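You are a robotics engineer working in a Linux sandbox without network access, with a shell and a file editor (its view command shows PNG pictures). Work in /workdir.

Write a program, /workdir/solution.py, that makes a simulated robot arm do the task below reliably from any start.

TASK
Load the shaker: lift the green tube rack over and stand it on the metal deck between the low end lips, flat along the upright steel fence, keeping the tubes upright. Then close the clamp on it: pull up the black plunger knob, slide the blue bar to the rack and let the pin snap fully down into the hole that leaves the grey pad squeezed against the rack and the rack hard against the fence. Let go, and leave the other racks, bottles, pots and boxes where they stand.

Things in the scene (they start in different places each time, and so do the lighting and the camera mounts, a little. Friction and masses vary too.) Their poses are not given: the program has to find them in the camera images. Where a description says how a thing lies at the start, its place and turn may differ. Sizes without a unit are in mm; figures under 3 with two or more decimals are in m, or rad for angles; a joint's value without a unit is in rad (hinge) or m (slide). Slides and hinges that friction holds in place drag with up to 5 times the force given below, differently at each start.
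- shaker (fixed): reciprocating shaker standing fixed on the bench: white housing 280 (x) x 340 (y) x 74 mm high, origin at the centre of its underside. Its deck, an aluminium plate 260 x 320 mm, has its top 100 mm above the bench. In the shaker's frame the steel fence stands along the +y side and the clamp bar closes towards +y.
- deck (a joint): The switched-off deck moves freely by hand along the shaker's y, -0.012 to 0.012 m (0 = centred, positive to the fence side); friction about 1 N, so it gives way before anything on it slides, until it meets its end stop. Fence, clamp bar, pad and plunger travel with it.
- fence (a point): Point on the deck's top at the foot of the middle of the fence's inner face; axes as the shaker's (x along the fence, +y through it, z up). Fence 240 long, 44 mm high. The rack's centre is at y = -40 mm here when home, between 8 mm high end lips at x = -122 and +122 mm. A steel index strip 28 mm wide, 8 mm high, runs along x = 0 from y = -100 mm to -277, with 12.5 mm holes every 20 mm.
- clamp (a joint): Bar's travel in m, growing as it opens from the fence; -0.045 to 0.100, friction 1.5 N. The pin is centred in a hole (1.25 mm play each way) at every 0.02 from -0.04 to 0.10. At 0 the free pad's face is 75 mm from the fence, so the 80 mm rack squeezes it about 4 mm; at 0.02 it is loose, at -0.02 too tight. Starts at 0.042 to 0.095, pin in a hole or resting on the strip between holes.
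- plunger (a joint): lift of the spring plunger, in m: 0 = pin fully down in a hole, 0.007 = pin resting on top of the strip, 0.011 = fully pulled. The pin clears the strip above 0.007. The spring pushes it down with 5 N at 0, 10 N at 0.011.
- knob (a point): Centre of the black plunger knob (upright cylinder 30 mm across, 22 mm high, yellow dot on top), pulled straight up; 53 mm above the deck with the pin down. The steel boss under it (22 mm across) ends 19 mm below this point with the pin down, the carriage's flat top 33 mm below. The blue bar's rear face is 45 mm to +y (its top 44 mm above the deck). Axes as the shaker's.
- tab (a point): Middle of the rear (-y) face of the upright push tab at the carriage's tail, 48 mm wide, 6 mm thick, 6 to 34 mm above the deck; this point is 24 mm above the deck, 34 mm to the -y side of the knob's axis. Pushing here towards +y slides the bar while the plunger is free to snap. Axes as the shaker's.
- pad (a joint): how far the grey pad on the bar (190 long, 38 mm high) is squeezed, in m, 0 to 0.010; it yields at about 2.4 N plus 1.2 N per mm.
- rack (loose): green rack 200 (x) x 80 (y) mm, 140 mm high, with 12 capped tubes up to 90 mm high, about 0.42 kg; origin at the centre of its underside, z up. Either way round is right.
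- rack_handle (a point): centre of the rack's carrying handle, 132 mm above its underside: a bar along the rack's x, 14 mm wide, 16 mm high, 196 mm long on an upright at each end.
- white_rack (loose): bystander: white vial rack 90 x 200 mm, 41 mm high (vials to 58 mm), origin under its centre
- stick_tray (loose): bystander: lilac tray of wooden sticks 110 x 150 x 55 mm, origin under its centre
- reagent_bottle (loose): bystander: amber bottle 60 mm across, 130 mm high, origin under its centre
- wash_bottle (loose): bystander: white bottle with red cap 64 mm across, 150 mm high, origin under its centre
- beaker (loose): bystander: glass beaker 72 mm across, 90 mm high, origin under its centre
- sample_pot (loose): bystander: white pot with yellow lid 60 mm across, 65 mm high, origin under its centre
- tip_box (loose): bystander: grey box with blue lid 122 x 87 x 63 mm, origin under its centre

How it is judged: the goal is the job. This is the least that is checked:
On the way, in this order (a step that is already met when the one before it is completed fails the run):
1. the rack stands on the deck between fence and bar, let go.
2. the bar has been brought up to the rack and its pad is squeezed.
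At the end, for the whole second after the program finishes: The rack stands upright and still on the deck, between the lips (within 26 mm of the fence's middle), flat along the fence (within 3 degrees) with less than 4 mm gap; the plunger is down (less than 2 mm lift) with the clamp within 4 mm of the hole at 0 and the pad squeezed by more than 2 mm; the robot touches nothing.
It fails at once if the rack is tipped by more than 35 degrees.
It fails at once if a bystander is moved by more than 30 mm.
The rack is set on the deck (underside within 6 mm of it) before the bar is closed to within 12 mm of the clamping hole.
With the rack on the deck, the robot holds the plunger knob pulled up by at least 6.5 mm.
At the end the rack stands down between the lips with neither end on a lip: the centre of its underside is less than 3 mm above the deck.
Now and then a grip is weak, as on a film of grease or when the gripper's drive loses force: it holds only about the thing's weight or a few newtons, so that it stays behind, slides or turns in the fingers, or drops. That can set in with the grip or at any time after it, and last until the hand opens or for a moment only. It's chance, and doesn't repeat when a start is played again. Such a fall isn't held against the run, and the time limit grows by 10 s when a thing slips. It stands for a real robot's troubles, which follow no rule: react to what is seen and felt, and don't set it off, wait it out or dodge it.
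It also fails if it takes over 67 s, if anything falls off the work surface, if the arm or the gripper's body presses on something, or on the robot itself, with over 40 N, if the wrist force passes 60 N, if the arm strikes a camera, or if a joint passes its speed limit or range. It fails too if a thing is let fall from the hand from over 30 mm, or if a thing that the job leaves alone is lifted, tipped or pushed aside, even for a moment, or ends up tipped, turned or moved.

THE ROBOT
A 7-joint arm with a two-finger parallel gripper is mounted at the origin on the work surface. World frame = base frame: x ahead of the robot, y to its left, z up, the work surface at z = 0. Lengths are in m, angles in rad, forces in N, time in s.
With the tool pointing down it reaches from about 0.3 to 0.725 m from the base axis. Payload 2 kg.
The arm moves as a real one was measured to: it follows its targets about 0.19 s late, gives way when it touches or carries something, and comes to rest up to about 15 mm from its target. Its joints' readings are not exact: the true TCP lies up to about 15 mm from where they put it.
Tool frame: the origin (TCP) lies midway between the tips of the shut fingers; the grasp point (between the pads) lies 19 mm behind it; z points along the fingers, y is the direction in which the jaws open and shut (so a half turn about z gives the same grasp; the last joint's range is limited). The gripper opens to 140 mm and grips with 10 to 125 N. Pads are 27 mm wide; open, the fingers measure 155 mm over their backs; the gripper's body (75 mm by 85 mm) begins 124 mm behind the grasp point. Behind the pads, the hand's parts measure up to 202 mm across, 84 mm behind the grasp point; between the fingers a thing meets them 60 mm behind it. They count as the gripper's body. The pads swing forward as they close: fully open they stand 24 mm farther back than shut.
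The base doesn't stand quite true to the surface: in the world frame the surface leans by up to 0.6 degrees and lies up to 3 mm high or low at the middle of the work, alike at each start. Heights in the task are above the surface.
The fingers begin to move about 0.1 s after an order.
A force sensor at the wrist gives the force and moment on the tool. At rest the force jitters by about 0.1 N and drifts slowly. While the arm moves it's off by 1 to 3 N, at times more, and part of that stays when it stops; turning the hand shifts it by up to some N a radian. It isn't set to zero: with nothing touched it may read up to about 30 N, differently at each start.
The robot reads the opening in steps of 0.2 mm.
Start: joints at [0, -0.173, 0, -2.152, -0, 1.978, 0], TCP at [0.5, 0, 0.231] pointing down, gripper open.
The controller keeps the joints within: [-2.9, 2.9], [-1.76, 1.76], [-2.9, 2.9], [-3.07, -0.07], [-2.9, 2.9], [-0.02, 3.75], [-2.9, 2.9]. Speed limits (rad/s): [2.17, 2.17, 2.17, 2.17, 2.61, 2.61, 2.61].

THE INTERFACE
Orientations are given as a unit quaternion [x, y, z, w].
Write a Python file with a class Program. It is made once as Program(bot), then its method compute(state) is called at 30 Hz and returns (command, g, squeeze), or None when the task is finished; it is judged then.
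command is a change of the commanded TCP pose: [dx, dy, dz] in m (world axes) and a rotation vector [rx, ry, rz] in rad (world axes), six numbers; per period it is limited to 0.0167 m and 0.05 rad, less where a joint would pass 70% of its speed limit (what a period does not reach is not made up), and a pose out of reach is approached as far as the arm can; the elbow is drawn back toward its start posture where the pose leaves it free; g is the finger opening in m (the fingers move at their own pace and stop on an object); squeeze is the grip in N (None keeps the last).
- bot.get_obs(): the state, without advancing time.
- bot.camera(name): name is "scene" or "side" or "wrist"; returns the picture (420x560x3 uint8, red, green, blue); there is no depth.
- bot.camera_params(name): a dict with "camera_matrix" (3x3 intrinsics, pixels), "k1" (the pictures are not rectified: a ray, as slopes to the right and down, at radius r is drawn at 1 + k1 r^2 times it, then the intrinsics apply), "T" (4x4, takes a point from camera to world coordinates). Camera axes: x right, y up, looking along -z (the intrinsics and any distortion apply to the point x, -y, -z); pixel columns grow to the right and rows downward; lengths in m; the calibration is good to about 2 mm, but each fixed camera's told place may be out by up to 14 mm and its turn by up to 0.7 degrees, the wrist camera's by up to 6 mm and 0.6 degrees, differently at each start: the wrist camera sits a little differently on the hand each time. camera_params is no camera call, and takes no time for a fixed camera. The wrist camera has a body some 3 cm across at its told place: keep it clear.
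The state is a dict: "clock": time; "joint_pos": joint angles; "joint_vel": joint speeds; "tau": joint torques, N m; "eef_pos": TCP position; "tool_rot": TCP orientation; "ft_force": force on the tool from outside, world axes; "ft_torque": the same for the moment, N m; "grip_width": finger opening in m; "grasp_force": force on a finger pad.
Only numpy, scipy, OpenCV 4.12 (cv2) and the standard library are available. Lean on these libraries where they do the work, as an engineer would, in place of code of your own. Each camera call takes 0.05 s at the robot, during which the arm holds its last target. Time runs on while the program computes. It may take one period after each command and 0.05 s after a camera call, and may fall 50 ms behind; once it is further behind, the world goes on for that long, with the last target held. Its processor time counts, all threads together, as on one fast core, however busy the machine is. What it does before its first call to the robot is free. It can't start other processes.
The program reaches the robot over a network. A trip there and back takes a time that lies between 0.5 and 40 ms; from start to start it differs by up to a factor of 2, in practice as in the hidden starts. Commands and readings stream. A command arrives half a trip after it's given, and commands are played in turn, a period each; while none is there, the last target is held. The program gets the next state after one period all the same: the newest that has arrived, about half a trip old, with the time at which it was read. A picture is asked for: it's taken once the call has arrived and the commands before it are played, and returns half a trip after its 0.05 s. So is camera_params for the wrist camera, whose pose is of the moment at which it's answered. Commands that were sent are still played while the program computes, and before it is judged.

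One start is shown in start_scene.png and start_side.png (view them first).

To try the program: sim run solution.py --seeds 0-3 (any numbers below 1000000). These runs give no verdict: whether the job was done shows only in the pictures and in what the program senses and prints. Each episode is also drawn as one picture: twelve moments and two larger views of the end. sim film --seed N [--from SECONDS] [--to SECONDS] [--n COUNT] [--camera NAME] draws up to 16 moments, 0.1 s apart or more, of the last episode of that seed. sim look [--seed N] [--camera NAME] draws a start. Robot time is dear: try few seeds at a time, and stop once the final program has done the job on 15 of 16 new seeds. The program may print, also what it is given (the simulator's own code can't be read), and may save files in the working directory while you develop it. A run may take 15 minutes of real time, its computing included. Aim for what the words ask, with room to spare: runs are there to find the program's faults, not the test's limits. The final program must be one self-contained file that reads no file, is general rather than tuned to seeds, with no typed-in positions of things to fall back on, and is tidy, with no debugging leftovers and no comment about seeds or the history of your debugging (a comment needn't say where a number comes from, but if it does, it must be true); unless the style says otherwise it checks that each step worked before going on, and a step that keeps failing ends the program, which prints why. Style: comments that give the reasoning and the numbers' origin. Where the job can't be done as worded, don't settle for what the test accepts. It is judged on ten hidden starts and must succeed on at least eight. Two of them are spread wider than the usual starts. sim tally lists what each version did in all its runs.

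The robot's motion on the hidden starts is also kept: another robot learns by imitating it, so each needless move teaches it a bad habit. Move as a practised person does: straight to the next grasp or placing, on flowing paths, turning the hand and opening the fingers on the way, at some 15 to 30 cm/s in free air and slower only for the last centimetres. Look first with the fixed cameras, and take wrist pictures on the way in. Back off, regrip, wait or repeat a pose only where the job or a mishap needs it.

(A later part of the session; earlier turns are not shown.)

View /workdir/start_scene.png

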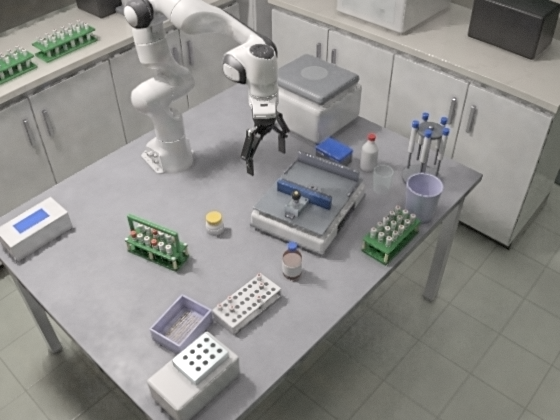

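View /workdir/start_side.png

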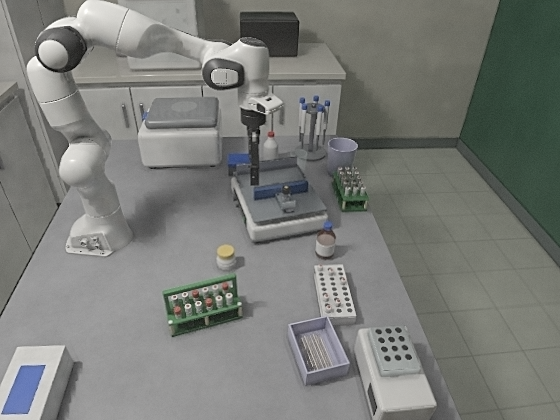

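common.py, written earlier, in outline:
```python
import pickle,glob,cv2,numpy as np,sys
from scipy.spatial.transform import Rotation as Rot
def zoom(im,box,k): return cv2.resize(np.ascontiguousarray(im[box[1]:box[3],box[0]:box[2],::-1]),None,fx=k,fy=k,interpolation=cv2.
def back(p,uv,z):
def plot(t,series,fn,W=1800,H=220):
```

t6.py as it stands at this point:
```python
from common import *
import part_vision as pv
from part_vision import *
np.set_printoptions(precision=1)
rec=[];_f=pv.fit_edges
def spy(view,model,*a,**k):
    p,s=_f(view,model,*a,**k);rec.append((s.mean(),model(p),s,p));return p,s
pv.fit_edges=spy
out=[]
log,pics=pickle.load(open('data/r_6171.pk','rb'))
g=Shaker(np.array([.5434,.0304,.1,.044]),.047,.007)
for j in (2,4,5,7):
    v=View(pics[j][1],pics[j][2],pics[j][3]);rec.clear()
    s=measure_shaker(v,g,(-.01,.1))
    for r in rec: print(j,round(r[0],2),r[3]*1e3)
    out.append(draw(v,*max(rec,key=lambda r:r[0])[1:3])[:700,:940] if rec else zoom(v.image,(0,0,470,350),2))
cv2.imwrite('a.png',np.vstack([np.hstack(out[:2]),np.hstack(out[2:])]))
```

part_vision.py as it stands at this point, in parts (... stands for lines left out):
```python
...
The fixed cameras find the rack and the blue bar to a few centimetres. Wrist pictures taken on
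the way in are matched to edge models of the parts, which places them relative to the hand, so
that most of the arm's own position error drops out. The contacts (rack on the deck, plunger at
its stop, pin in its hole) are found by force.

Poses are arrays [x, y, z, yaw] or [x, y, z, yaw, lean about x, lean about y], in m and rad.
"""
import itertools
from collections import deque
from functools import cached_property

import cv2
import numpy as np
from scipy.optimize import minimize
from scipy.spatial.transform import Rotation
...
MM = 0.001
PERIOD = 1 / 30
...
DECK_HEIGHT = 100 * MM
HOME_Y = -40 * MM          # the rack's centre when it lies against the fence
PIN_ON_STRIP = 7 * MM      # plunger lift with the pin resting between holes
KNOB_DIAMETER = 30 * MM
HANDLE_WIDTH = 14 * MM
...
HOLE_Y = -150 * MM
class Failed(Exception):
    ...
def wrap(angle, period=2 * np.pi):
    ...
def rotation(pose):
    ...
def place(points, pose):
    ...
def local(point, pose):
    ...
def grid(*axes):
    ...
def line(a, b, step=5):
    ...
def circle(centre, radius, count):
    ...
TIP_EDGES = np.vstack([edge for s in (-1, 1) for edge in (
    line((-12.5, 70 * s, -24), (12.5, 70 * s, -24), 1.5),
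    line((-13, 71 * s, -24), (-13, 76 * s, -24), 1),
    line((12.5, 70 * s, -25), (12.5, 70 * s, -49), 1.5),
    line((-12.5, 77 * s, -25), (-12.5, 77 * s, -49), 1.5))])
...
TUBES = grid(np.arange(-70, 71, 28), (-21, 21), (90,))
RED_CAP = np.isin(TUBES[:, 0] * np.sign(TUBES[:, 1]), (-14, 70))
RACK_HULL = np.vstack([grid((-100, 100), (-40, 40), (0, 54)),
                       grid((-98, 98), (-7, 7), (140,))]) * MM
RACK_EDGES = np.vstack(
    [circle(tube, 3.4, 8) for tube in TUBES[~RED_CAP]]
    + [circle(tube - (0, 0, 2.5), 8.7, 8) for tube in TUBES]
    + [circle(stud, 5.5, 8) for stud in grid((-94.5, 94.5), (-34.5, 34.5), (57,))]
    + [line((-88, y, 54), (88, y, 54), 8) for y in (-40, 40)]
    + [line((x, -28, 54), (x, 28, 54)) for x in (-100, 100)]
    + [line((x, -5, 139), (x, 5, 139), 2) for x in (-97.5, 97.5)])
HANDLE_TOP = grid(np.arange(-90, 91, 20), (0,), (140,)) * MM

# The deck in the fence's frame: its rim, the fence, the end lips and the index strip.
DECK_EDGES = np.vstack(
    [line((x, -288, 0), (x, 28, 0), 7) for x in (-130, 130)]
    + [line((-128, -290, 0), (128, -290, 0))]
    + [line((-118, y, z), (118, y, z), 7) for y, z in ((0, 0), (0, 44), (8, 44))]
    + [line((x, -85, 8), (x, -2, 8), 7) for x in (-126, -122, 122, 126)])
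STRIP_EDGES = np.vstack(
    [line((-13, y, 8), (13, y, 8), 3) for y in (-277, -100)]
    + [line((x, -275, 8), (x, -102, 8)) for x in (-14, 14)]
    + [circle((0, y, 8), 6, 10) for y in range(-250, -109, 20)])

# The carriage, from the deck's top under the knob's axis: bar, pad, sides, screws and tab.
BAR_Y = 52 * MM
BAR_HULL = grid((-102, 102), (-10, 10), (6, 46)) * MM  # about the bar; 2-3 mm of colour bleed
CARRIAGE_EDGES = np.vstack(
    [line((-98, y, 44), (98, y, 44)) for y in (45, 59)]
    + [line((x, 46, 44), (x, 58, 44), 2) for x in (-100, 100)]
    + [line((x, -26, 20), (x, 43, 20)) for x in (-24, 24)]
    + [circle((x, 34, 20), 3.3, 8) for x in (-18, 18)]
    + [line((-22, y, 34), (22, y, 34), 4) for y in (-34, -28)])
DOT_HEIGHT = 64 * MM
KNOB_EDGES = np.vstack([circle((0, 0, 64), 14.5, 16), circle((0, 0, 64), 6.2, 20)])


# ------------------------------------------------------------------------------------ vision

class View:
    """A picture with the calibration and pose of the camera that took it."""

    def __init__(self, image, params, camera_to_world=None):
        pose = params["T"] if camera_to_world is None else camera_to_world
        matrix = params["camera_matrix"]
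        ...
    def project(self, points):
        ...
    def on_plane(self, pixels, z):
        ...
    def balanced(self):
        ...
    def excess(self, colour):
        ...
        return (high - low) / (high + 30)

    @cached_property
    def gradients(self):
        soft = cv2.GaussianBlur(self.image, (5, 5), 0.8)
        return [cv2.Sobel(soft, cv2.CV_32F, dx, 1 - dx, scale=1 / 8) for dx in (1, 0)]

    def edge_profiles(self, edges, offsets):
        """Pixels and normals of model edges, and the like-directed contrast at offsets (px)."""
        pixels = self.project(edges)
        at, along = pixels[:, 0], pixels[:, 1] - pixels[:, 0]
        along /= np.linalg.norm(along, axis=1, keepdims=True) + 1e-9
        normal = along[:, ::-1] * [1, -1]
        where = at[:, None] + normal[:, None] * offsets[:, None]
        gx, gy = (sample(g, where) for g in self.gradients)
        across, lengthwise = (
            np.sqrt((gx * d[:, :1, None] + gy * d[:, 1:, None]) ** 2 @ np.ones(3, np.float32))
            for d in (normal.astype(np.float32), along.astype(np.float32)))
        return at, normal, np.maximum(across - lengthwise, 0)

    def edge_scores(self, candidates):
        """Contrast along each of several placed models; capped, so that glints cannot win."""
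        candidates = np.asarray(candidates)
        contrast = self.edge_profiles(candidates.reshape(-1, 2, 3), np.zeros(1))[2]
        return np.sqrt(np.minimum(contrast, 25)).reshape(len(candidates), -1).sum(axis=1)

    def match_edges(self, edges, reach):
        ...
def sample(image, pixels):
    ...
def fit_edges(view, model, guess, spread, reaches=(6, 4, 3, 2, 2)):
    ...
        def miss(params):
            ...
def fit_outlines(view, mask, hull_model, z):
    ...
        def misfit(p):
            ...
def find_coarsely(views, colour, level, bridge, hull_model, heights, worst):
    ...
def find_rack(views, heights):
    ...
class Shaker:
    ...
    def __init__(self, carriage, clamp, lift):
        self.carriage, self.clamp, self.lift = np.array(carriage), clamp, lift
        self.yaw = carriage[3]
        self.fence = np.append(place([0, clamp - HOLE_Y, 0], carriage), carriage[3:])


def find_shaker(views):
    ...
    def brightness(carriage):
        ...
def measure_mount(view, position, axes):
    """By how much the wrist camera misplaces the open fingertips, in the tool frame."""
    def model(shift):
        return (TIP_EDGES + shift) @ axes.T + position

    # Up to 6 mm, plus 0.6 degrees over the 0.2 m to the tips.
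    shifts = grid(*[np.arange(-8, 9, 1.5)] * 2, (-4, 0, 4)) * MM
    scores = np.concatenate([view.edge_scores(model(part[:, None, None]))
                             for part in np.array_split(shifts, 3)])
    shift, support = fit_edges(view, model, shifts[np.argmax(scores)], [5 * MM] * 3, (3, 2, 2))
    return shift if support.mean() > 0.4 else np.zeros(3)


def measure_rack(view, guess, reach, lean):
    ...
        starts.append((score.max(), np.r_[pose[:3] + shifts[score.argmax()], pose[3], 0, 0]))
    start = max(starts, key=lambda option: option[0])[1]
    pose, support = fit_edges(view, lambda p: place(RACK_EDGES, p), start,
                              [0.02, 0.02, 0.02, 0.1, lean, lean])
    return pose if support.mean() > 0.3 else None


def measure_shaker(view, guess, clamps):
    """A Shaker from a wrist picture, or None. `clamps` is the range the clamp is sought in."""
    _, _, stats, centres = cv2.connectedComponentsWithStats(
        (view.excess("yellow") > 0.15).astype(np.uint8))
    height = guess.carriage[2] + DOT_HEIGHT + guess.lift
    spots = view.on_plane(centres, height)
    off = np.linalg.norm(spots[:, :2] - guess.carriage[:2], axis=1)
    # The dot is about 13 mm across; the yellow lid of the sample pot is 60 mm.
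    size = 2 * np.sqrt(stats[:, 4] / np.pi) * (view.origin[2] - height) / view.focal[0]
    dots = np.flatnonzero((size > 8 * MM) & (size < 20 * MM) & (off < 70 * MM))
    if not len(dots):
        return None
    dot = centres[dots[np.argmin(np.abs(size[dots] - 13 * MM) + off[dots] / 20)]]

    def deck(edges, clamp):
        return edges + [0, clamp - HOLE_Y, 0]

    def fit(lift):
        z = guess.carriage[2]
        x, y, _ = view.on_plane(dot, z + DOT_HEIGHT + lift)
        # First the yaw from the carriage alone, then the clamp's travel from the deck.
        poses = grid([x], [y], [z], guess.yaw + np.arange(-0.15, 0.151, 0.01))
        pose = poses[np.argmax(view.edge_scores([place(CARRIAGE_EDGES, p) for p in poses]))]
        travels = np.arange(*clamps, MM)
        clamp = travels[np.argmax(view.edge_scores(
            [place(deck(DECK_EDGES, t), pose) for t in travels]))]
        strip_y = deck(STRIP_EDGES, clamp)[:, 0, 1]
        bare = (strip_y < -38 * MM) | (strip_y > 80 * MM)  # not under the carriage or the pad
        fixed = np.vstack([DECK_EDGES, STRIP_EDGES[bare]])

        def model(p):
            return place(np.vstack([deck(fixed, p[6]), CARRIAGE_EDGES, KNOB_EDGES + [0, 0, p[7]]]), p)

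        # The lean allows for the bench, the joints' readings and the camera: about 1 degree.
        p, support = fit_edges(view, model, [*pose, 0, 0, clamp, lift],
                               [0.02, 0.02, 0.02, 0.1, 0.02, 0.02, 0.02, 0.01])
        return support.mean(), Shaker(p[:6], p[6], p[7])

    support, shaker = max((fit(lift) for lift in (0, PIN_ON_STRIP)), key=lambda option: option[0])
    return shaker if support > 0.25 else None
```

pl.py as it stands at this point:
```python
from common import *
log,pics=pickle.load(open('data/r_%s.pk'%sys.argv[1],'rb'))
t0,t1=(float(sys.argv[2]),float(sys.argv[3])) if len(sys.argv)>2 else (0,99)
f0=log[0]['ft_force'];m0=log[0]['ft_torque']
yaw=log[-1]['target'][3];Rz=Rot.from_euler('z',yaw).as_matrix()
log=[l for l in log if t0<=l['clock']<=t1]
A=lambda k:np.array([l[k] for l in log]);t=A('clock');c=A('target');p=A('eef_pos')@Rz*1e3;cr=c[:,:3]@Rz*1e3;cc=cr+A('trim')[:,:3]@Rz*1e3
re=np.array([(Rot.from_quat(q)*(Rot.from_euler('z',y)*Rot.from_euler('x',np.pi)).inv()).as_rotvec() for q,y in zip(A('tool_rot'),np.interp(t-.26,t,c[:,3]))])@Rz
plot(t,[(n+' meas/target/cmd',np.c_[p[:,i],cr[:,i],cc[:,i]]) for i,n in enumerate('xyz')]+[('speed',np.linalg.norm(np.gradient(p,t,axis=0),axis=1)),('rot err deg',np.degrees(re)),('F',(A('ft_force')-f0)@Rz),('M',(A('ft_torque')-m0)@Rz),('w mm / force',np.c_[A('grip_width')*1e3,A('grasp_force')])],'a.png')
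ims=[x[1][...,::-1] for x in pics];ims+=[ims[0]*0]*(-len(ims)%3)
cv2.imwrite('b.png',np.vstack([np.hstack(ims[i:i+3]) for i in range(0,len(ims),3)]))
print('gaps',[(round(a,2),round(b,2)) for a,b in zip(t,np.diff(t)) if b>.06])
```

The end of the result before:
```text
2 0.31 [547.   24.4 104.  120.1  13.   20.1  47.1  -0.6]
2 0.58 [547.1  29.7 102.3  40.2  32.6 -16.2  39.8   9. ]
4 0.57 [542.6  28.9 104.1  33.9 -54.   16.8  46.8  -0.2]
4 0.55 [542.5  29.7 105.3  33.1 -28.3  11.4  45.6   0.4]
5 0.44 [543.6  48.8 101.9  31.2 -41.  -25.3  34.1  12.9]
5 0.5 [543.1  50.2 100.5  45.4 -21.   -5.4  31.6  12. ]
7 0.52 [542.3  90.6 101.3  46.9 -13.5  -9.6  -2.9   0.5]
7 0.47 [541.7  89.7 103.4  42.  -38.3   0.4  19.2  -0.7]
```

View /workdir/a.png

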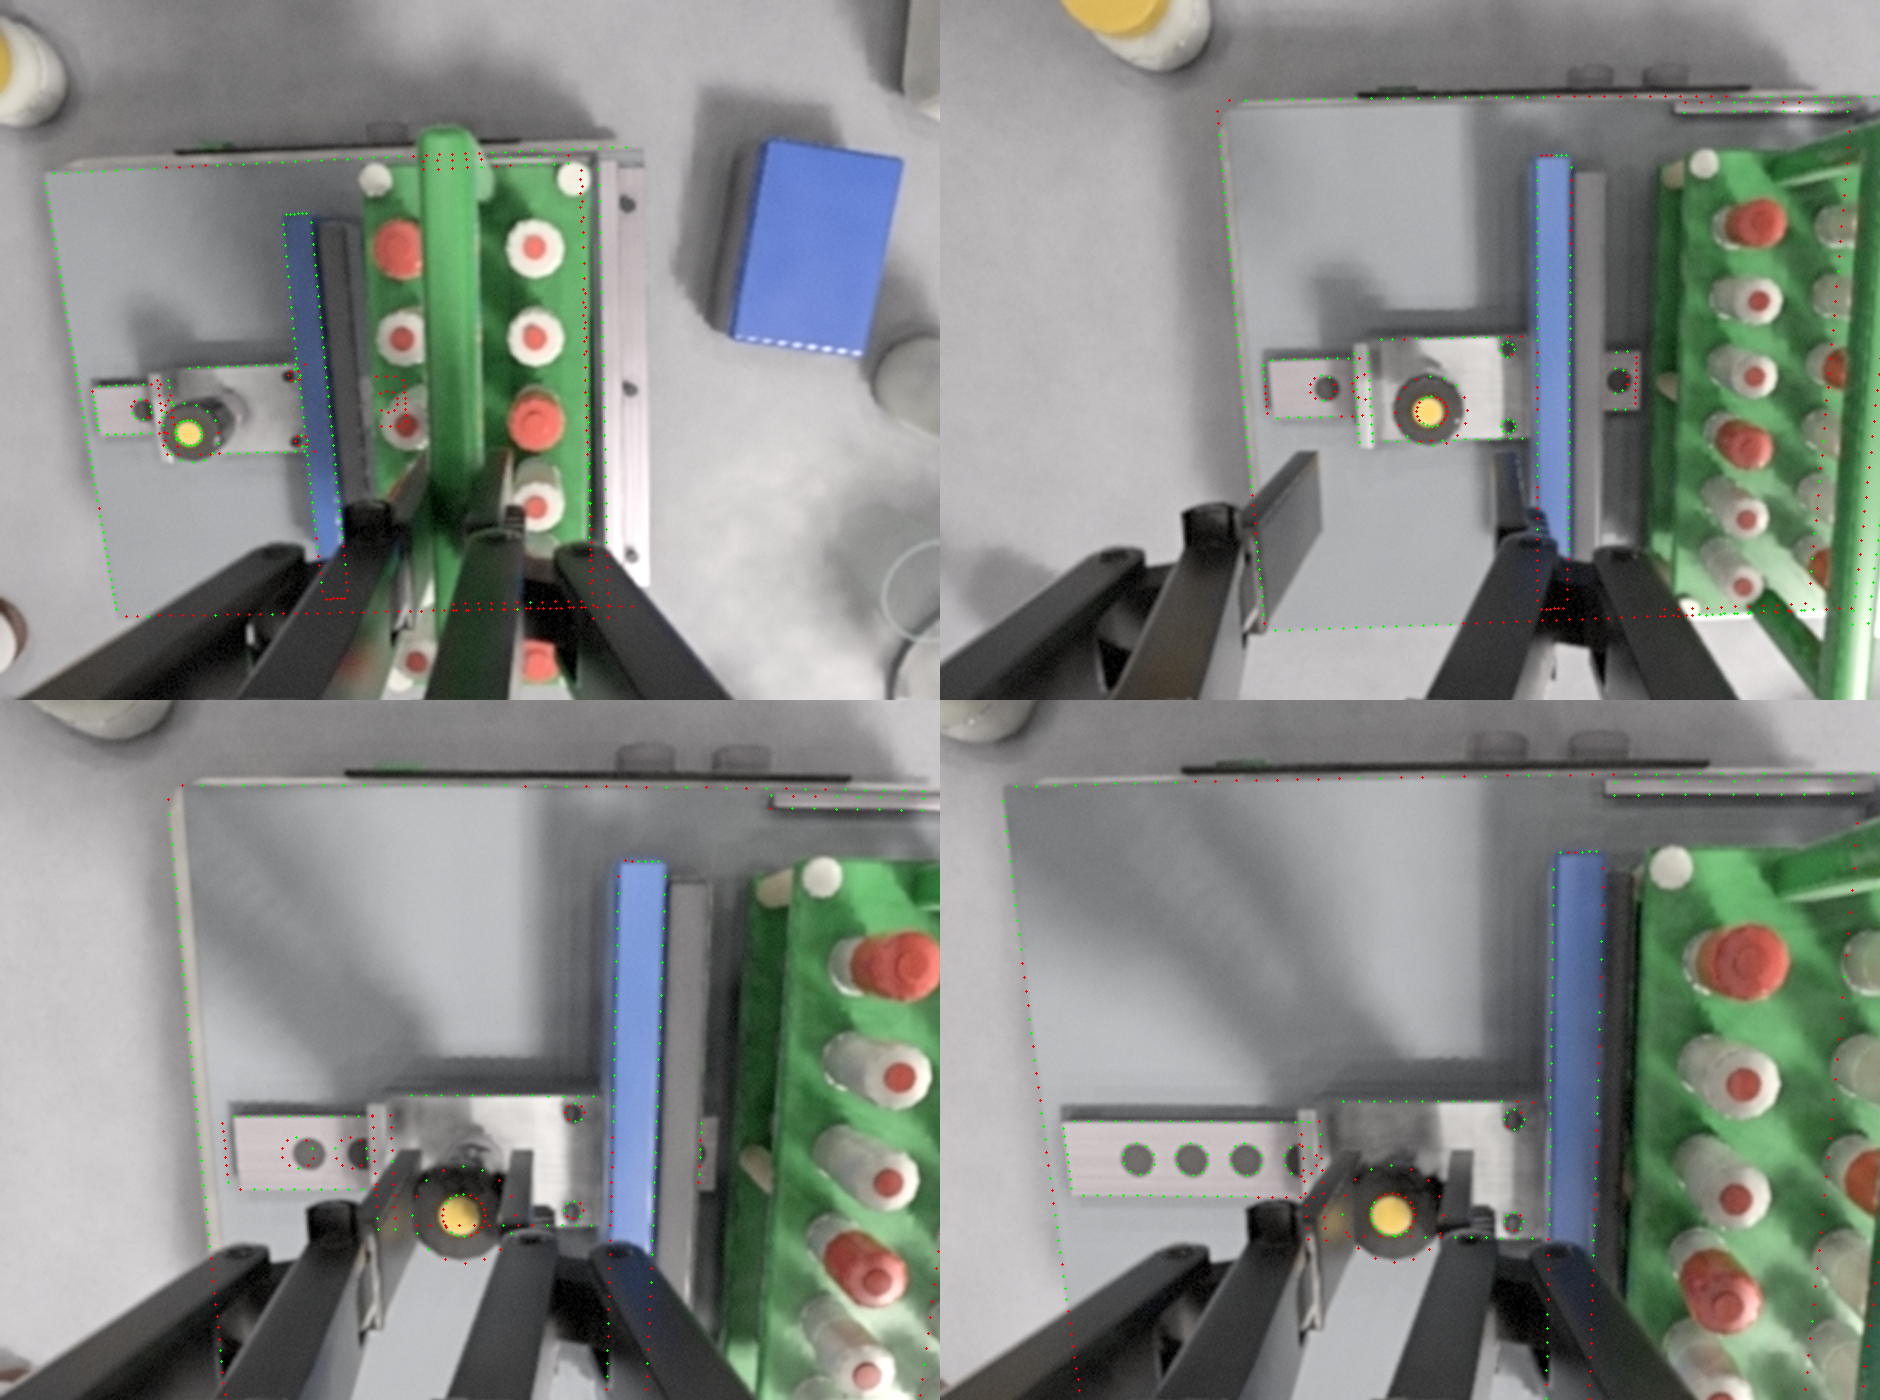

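```bash
cd /workdir; cat > t7.py <<'E'
from common import *
import part_vision as pv
from part_vision import *
from scipy.optimize import least_squares
np.set_printoptions(precision=1)
dims=dict(dx=130,rear=-290,fin=0,fout=8,foot=0,lipo=126,lipi=122,send=-277,sfr=-100,sw=14,hy=0,hr=6,brear=45,bfront=59,bx=100,cx=24,sx=18,sy=34,sr=3.3,t0=-34,t1=-28,kr=14.5,dr=6.2,dz=64,ky=0,lipend=-87)
def build(d,p,bare=None):
    DE=np.vstack([line((x,-288,0),(x,28,0),7) for x in (-d['dx'],d['dx'])]+[line((-128,d['rear'],0),(128,d['rear'],0))]+[line((-118,y,z),(118,y,z),7) for y,z in ((d['foot'],0),(d['fin'],44),(d['fout'],44))]
      +[line((x,-85,8),(x,-2,8),7) for x in (-d['lipo'],-d['lipi'],d['lipi'],d['lipo'])]+[line((-125.5,d['lipend'],8),(-122.5,d['lipend'],8),1)])
    ST=np.vstack([line((-13,y,8),(13,y,8),3) for y in (d['send'],d['sfr'])]+[line((x,-275,8),(x,-102,8)) for x in (-d['sw'],d['sw'])]+[circle((0,y+d['hy'],8),d['hr'],10) for y in range(-250,-109,20)])
    CA=np.vstack([line((-98,y,44),(98,y,44)) for y in (d['brear'],d['bfront'])]+[line((x,46,44),(x,58,44),2) for x in (-d['bx'],d['bx'])]+[line((x,-26,20),(x,43,20)) for x in (-d['cx'],d['cx'])]+[circle((x,d['sy'],20),d['sr'],8) for x in (-d['sx'],d['sx'])]+[line((-22,y,34),(22,y,34),4) for y in (d['t0'],d['t1'])])
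    KN=np.vstack([circle((0,0,63),d['kr'],16),circle((0,0,d['dz']),d['dr'],20)])
    return DE,ST,CA,KN
def model(B,p,bare): return place(np.vstack([B[0]+[0,p[6]+.15,0],B[1][bare]+[0,p[6]+.15,0],B[2],B[3]+[0,0,p[7]]]),p)
items=[]
for i,d in enumerate(D):
    g=find_shaker([View(*d[c]) for c in ('scene','side')]);items.append((View(*d['wrist']),g))
for f,k in (('3516',5),('3518',2)):
    for x in pickle.load(open('data/p1_%s.pk'%f,'rb'))[1][4:]: items.append((View(x[0],x[1]),items[k][1]))
F=[]
for v,g in items:
    s=measure_shaker(v,g,(.035,.1))
    if s is None: continue
    p=np.r_[s.carriage,s.clamp,.007];y=build(dims,p)[1][:,0,1]+p[6]+.15;F.append([v,p,(y<-.042)|(y>.082)])
keys=list(dims);fixed={'dx','fin','hy','ky'}
free=[k for k in keys if k not in fixed];intr=np.zeros(4)
base=(F[0][0].focal.copy(),F[0][0].centre.copy(),F[0][0].k1)
def setin(v,intr): v.focal=base[0]+intr[0];v.centre=base[1]+intr[1:3];v.k1=base[2]+intr[3]/100
for it in range(6):
    B=build(dims,0);H=np.zeros((len(free)+4,)*2);b=np.zeros(len(free)+4);sup=[]
    Bs=[build(dict(dims,**{k:dims[k]+.01}),0) for k in free]
    for f in F:
        v,p,bare=f;setin(v,intr);p[7]=.007
        p,s=fit_edges(v,lambda p:model(B,p,bare),p,[.02]*7+[1e-5],(3,2,2));f[1]=p;sup.append(s.mean())
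        seen,n,w=v.match_edges(model(B,p,bare),2.5)
        m=lambda B,p:((v.project(model(B,p,bare)[:,0])-seen)*n).sum(1)
        r=m(B,p);w=w/(1+(r/.7)**2)
        Jp=np.column_stack([(m(B,p+e)-r)/1e-4 for e in np.eye(8)[:7]*1e-4]);Jd=[(m(x,p)-r)/.01 for x in Bs]
        for e in np.eye(4)*.01: setin(v,intr+e);Jd.append((m(B,p)-r)/.01)
        Jd=np.column_stack(Jd);P=Jd-Jp@np.linalg.solve(Jp.T*w@Jp,Jp.T*w@Jd);H+=P.T*w@P;b-=P.T*w@r
    pr=np.r_[np.full(len(free),.3),np.full(4,float(sys.argv[1]))]
    st=np.linalg.solve(H+np.diag(pr),b)
    for k,x in zip(free,st): dims[k]+=x
    intr+=st[-4:]
print({k:round(float(x),1) for k,x in dims.items()},intr,np.mean(sup));print(np.array([f[1] for f in F])[:,[2,4,5,6]].T*1e3)
E
python3 t7.py 1e6; python3 t7.py .1
```

```text
{'dx': 130.0, 'rear': -290.1, 'fin': 0.0, 'fout': 10.0, 'foot': 0.1, 'lipo': 126.3, 'lipi': 122.1, 'send': -277.7, 'sfr': -99.9, 'sw': 14.1, 'hy': 0.0, 'hr': 5.6, 'brear': 46.0, 'bfront': 59.3, 'bx': 100.1, 'cx': 24.2, 'sx': 17.9, 'sy': 34.2, 'sr': 3.1, 't0': -34.0, 't1': -28.3, 'kr': 14.1, 'dr': 5.8, 'dz': 64.8, 'ky': 0.0, 'lipend': -86.3} [ 0. -0.  0. -0.] 0.6976002
[[104.3 105.6 102.5 103.5 102.3  98.9 103.  107.4 103.7 105.  102.8 100.3 104.6 106.9 103.3 105.6  96.4  96.4  99.9 101.  102.7  89.4 100.2 100.9 101.5 103.5
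  104.4 105.7 100.4 103.1]
 [-41.  -17.2 -15.2 -14.7 -28.2 -20.2 -13.6 -21.7 -13.7 -26.9 -25.8 -11.1 -22.8 -26.2 -19.1 -39.3 -21.2 -21.2 -23.1 -19.8 -20.7 -19.5 -22.9 -17.7 -19.  -21.3
  -10.9  -8.9 -21.9 -17.5]
 [ -3.3  -7.1   2.5  -3.7   1.7  -6.2  -7.   -4.3  -2.7   4.4   5.   -5.3  -2.3   5.9   6.7  -3.7  -7.   -7.  -12.6 -11.6 -13.3  -8.6 -12.4   1.7   1.5  -6.8
   -4.3  -8.4  12.2  -2.7]
 [ 56.2  41.5  77.   47.9  96.   70.6  67.   48.5  68.   66.1  91.2  75.2  88.6  95.7  72.5  88.6  70.8  70.8  71.4  71.6  71.4  71.5  71.3  77.3  77.1  76.9
   76.6  76.4  79.7  77.2]]
{'dx': 130.0, 'rear': -290.2, 'fin': 0.0, 'fout': 10.0, 'foot': 0.2, 'lipo': 126.2, 'lipi': 122.0, 'send': -277.7, 'sfr': -100.0, 'sw': 14.1, 'hy': 0.0, 'hr': 5.6, 'brear': 46.1, 'bfront': 59.3, 'bx': 99.8, 'cx': 24.2, 'sx': 17.9, 'sy': 34.3, 'sr': 3.1, 't0': -33.9, 't1': -28.2, 'kr': 14.2, 'dr': 5.8, 'dz': 65.4, 'ky': 0.0, 'lipend': -86.3} [-2.3 -3.   2.2 -0.9] 0.6933169
[[106.1 107.2 104.  105.  103.8 100.6 104.5 108.9 105.1 106.4 104.3 101.8 106.1 108.4 104.8 107.2  98.2  98.2 101.5 103.1 104.9  91.1 101.6 102.7 103.3 105.2
  103.  107.7 102.1 104.6]
 [-33.4  -8.7 -10.4  -8.9 -22.2 -14.5  -5.8 -15.8  -6.4 -21.2 -22.1  -4.7 -15.8 -18.7 -15.4 -34.7 -13.9 -13.8 -19.1 -21.  -23.4 -19.  -18.9 -10.5 -12.7 -17.7
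  -43.4 -14.3 -26.9 -13.5]
 [ -6.8  -9.7   1.3  -4.5  -0.1  -8.3 -10.6  -5.4  -4.4   3.    2.9  -5.4  -2.9   3.4   3.6  -7.3  -6.6  -6.5 -13.  -10.4  -9.9  -7.7 -13.6   2.2   1.6  -5.8
   32.4  -3.9  15.1  -3. ]
 [ 56.3  41.5  77.1  48.   96.1  70.8  67.   48.6  68.1  66.1  91.4  75.3  88.7  95.8  72.7  88.8  70.9  71.   71.5  71.7  71.6  71.7  71.4  77.4  77.3  77.1
   79.4  76.9  80.2  77.3]]
```

```bash
cd /workdir; python3 - <<'E'
s=open('part_vision.py').read()
def rep(a,b):
    global s
    assert a in s,a
    s=s.replace(a,b)
a=s.index('# The deck in the fence');b=s.index('# ------------------------------------------------------------------------------------ vision')
s=s[:a]+'''# The deck in the fence's frame: its rim, the fence, the end lips and the index strip.
DECK_SIDES = np.vstack([line((x, -288, 0), (x, 28, 0), 7) for x in (-130, 130)])
DECK_EDGES = np.vstack(
    [DECK_SIDES, line((-128, -290, 0), (128, -290, 0), 8)]
    + [line((-118, y, z), (118, y, z), 8) for y, z in ((0, 0), (0, 44), (10, 44))]
    + [line((x, -85, 8), (x, -2, 8), 7) for x in (-126, -122, 122, 126)]
    + [line((-126, -86, 8), (-122, -86, 8), 1)])
STRIP_EDGES = np.vstack(
    [line((-13, y, 8), (13, y, 8), 2) for y in (-277.7, -100)]
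    + [line((x, -275, 8), (x, -102, 8)) for x in (-14, 14)]
    + [circle((0, y, 8), 5.6, 16) for y in range(-250, -109, 20)])

# The carriage, from the deck's top under the knob's axis: bar, sides, screws and tab.
BAR_Y = 52 * MM
BAR_HULL = grid((-102, 102), (-10, 10), (6, 46)) * MM  # about the bar; 2-3 mm of colour bleed
CARRIAGE_EDGES = np.vstack(
    [line((-98, y, 44), (98, y, 44)) for y in (45.8, 59.3)]
    + [line((x, 46, 44), (x, 58, 44), 2) for x in (-100, 100)]
    + [line((x, -26, 20), (x, 43, 20)) for x in (-24, 24)]
    + [circle((x, 34, 20), 3.1, 10) for x in (-18, 18)]
    + [line((-22, y, 34), (22, y, 34), 4) for y in (-34, -28)])
DOT_HEIGHT = 64.8 * MM
KNOB_EDGES = np.vstack([circle((0, 0, 63), 14.2, 16), circle((0, 0, 64.8), 5.8, 24)])


'''+s[b:]
a=s.index('def measure_shaker')
s=s[:a]+'''def measure_shaker(view, guess, clamps, lifts):
    """A Shaker from a wrist picture, or None.

    The clamp is sought within the range `clamps`, the plunger near each of `lifts`.
    """
    _, _, stats, centres = cv2.connectedComponentsWithStats(
        (view.excess("yellow") > 0.12).astype(np.uint8))
    height = guess.carriage[2] + DOT_HEIGHT + np.mean(lifts)
    off = np.linalg.norm(view.on_plane(centres, height)[:, :2] - guess.carriage[:2], axis=1)
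    # The knob's dot shows about 13 mm across; the yellow lid of the sample pot is 60 mm.
    size = 2 * np.sqrt(stats[:, 4] / np.pi) * (view.origin[2] - height) / view.focal[0]
    dots = np.flatnonzero((size > 8 * MM) & (size < 20 * MM) & (off < 70 * MM))
    if not len(dots):
        return None
    dot = centres[dots[np.argmin(np.abs(size[dots] - 13 * MM) + off[dots] / 20)]]
    view = view.without_rack()

    # The lean is the bench's, the joint readings' and the camera's together: a degree or two,
    # and nearly the same in all pictures of one run.
    turns, lean, leeway = ((np.arange(-0.15, 0.151, 0.01), (0, 0), 0.015) if guess.rough else
                           (np.arange(-0.02, 0.021, 0.01), guess.carriage[4:], 0.003))

    def deck(clamp):
        """The deck's edges in the carriage's frame, without those under carriage and pad."""
        shift = [0, clamp - HOLE_Y, 0]
        y = STRIP_EDGES[:, 0, 1] + shift[1]
        return np.vstack([DECK_EDGES, STRIP_EDGES[(y < -38 * MM) | (y > 80 * MM)]]) + shift

    def fit(lift):
        # First the height and yaw, from edges that the clamp's travel does not shift ...
        spots = [view.on_plane(dot, guess.carriage[2] + dz + DOT_HEIGHT + lift)
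                 for dz in np.arange(-9, 10, 3) * MM]
        poses = [np.r_[spot, guess.yaw + turn, lean] for spot in spots for turn in turns]
        poses = [np.append(place([0, 0, -DOT_HEIGHT - lift], p), p[3:]) for p in poses]
        steady = np.vstack([CARRIAGE_EDGES, DECK_SIDES + [0, guess.clamp - HOLE_Y, 0]])[::2]
        pose = poses[np.argmax(view.edge_scores([place(steady, p) for p in poses]))]
        # ... then that travel, and last everything together.
        travels = np.arange(*clamps, MM)
        clamp = travels[np.argmax(view.edge_scores([place(deck(t), pose) for t in travels]))]
        edges = deck(clamp)

        def model(p):
            return place(np.vstack([edges + [0, p[6] - clamp, 0], CARRIAGE_EDGES,
                                    KNOB_EDGES + [0, 0, p[7]]]), p[:6])

        p, support = fit_edges(view, model, [*pose, clamp, lift],
                               [0.01, 0.01, 0.005, 0.02, leeway, leeway, 0.005, 0.003],
                               reaches=(4, 3, 3, 2, 2))
        return support.sum(), Shaker(p[:6], p[6], p[7])

    support, shaker = max((fit(lift) for lift in lifts), key=lambda option: option[0])
    return shaker if support > 130 else None  # good fits have 200 to 400 samples on edges
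'''
rep('''        self.yaw = carriage[3]
''','''        self.yaw = carriage[3]
        self.rough = len(carriage) < 6  # only the wrist camera gives a lean
''')
rep('''    def edge_profiles(self''','''    def without_rack(self):
        """This view with no edges inside the outlines of large green things."""
        shown = np.ones(self.image.shape[:2], np.uint8)
        green = (self.excess("green") > 0.12).astype(np.uint8)
        for contour in cv2.findContours(green, cv2.RETR_EXTERNAL, cv2.CHAIN_APPROX_SIMPLE)[0]:
            if cv2.contourArea(contour) > 300:
                cv2.fillConvexPoly(shown, cv2.convexHull(contour), 0)
        shown = cv2.erode(shown, np.ones((7, 7), np.uint8))
        view = copy.copy(self)
        view.gradients = [cv2.copyTo(g, shown) for g in self.gradients]
        return view

    def edge_profiles(self''')
rep('import itertools\n','import copy\nimport itertools\n')
rep('''        candidates = np.asarray(candidates)
        contrast = self.edge_profiles(candidates.reshape(-1, 2, 3), np.zeros(1))[2]
        return np.sqrt(np.minimum(contrast, 25)).reshape(len(candidates), -1).sum(axis=1)''','''        edges = np.concatenate(candidates)
        contrast = np.concatenate([self.edge_profiles(edges[i:i + 30000], np.zeros(1))[2][:, 0]
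                                   for i in range(0, len(edges), 30000)])  # remap's size limit
        starts = np.cumsum([0] + [len(c) for c in candidates[:-1]])
        return np.add.reduceat(np.sqrt(np.minimum(contrast, 25)), starts)''')
rep('''    scores = np.concatenate([view.edge_scores(model(part[:, None, None]))
                             for part in np.array_split(shifts, 3)])
''','''    scores = view.edge_scores(model(shifts[:, None, None]))
''')
open('part_vision.py','w').write(s)
E
cat > t6.py <<'E'
from common import *
import part_vision as pv,time
from part_vision import *
np.set_printoptions(precision=1,linewidth=220)
rec=[];_f=pv.fit_edges
def spy(view,model,*a,**k):
    p,s=_f(view,model,*a,**k);rec.append((s.sum(),model(p),s,p));return p,s
pv.fit_edges=spy
def M(tag,v,*a):
    rec.clear();t=time.time();s=measure_shaker(v,*a)
    print(tag,*['%d %s'%(r[0],r[3]*1e3) for r in sorted(rec,key=lambda r:-r[0])],round(time.time()-t,2));return s
G=[]
for i,d in enumerate(D):
    G.append(M(i,View(*d['wrist']),find_shaker([View(*d[c]) for c in ('scene','side')]),(.035,.102),(0,.007)))
out=[]
for f,k in (('6168',2),('6171',3)):
  log,pics=pickle.load(open('data/r_%s.pk'%f,'rb'));g=G[k]
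  for j in (2,4,5,6,7,8):
    v=View(pics[j][1],pics[j][2],pics[j][3])
    if j>4: g=Shaker(np.r_[pics[j][4][:2,3]-[0,.03*(j==8)],g.carriage[2:]],.01,0)
    M('  %d'%j,v,g,(.035,.102) if j<5 else (-.008,.045),(.011,) if j in (5,6) else (0,.007))
    if j==2: M('  rough',v,find_shaker([View(*D[k][c]) for c in ('scene','side')]),(.035,.102),(0,.007))
    if k==3 and j in (2,4,5,8): out.append(draw(v,*max(rec,key=lambda r:r[0])[1:3])[:700,:940] if rec else zoom(v.image,(0,0,470,350),2))
cv2.imwrite('a.png',np.vstack([np.hstack(out[:2]),np.hstack(out[2:])]))
E
python3 t6.py
```

View /workdir/a.png

```text
0 317 [592.5  68.4 105.6  36.9 -35.8  -3.8  54.4   6.6] 229 [592.   69.8 108.4  42.4  10.5   4.3  44.9   4. ] 0.31
1 332 [581.   69.7 103.8 227.7 -26.8  -2.3  43.7   6.9] 330 [580.5  69.7 105.9 226.5 -19.   -3.9  41.5   5.6] 0.3
2 371 [ 533.1   -1.8  102.8 -208.9  -14.7    3.4   76.9    6.3] 366 [ 533.2   -1.9  102.9 -208.7  -15.4    5.5   77.     5.5] 0.37
3 407 [543.1  29.7 103.6  44.4 -11.7  -3.1  47.4   6.6] 407 [543.   29.8 103.6  44.  -10.9  -4.6  47.3   7.2] 0.25
4 347 [ 564.2    3.2  102.8 -111.5  -29.3    2.1   96.     5.7] 347 [ 564.1    3.3  102.6 -111.5  -27.7    2.1   95.8    6.1] 0.19
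5 319 [ 572.5   28.    98.9 -205.   -19.6   -7.8   70.6    7.4] 207 [ 568.3   29.4  108.5 -181.     5.7   14.    59.3    3.1] 0.17
6 313 [ 563.    52.1  103.  -127.5  -12.2   -5.3   66.7    6.3] 312 [ 563.    52.1  102.8 -127.7  -11.5   -6.3   66.7    7. ] 0.18
7 369 [563.4  35.6 107.3 -60.3 -19.9  -5.3  48.3   7. ] 369 [563.4  35.6 107.4 -60.2 -20.5  -4.6  48.3   6.7] 0.15
8 361 [569.7  40.6 103.7 140.7 -13.8  -2.7  67.9   6.9] 360 [569.6  40.6 103.7 140.1 -13.5  -3.7  68.    7.4] 0.17
9 367 [598.1   3.3 105.2 139.3 -24.8   3.1  65.7   7.2] 360 [598.2   3.2 105.3 139.5 -25.8   2.3  65.8   6.9] 0.18
10 362 [ 574.2  -26.7  103.2 -173.2  -26.2    6.1   91.3    5.2] 362 [ 574.2  -26.7  103.1 -173.3  -25.5    6.    91.2    5.5] 0.17
11 403 [ 527.    28.5  100.5 -236.   -11.7   -4.8   75.3    6.5] 403 [ 526.9   28.5  100.4 -236.2  -11.6   -6.3   75.3    7.2] 0.19
12 353 [ 532.6   35.6  104.9 -160.6  -21.8   -2.2   88.2    6.9] 282 [ 532.8   35.7  106.3 -151.5  -21.6   11.9   87.4    2.5] 0.25
13 315 [ 571.6   28.4  107.  -121.1  -24.5    7.6   95.4    6.7] 280 [ 571.4   28.7  108.  -120.   -15.2   17.7   79.3    4.8] 0.3
14 334 [603.6   8.2 103.7 183.1 -19.9   8.   72.4   6.1] 331 [603.6   8.2 103.6 182.8 -19.5   7.5  72.4   6.4] 0.31
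15 315 [ 551.9    8.8  105.8 -226.9  -15.5   -7.4   93.3    7. ] 237 [ 552.3    9.7  106.8 -206.1   -6.     5.7   90.7    3. ] 0.31
  2 263 [ 532.1   -4.6  104.4 -218.   -16.    -0.6   77.5    7.1] 205 [ 530.7   -1.2  111.8 -213.3  -12.6    3.9   74.1    4.9] 0.21
  rough 262 [ 532.4   -4.4  104.9 -216.1  -16.5  -10.3   77.2    7.2] 238 [ 532.8   -1.5  108.  -208.     9.7  -23.9   75.2    5.8] 0.17
  4 311 [ 529.6   -2.2  101.9 -211.1  -14.9    1.6   76.9    5.8] 310 [ 529.6   -2.2  102.  -210.8  -14.7    2.5   77.     4.3] 0.12
  5 240 [ 541.2   52.9  105.7 -213.3  -14.     3.5   24.4    7.7] 0.06
  6 251 [ 544.4   66.2  105.1 -211.9  -12.5    2.2   10.5    8.1] 0.06
  7 270 [ 550.9   94.1  103.1 -207.3   -9.9   -0.6   -1.1   -1.2] 255 [ 550.6   94.1  103.5 -209.3  -11.2    0.9   -0.7   -1.2] 0.11
  8 336 [ 550.7   87.2  100.2 -207.6  -11.4   -0.5   -0.2    1. ] 306 [ 550.2   88.3  105.9 -217.7  -14.7    0.8    3.    -1.8] 0.11
  2 276 [546.4  27.6 106.8  34.5 -12.9  -6.8  47.7   5.8] 275 [546.4  27.4 106.3  34.2 -13.6  -6.8  47.6   6.3] 0.11
  rough 284 [546.7  26.7 105.6  36.6 -21.7 -14.1  48.2   7. ] 264 [544.5  34.  115.3  39.6  46.   -4.4  43.3   2.8] 0.15
  4 322 [543.3  30.1 101.6  37.6 -13.7  -3.7  47.5   5.7] 318 [542.4  30.1 105.8  40.  -14.1   2.2  45.3   2.7] 0.1
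  5 246 [542.7  49.4 103.2  39.5 -16.2  -1.   37.8   9.4] 0.08
  6 250 [542.4  76.  102.5  42.4 -12.4  -2.2  11.1   9.5] 0.11
  7 264 [542.2  90.4 102.7  43.2 -11.7  -2.9  -1.9  -1.4] 263 [542.2  90.4 102.6  43.3 -12.3  -3.3  -1.9  -1. ] 0.17
  8 360 [544.2  82.4 100.9  42.8  -9.9  -8.1  -0.9   0.4] 326 [542.6  83.5 106.2  45.   -9.5   0.7   0.9  -1.9] 0.17
```

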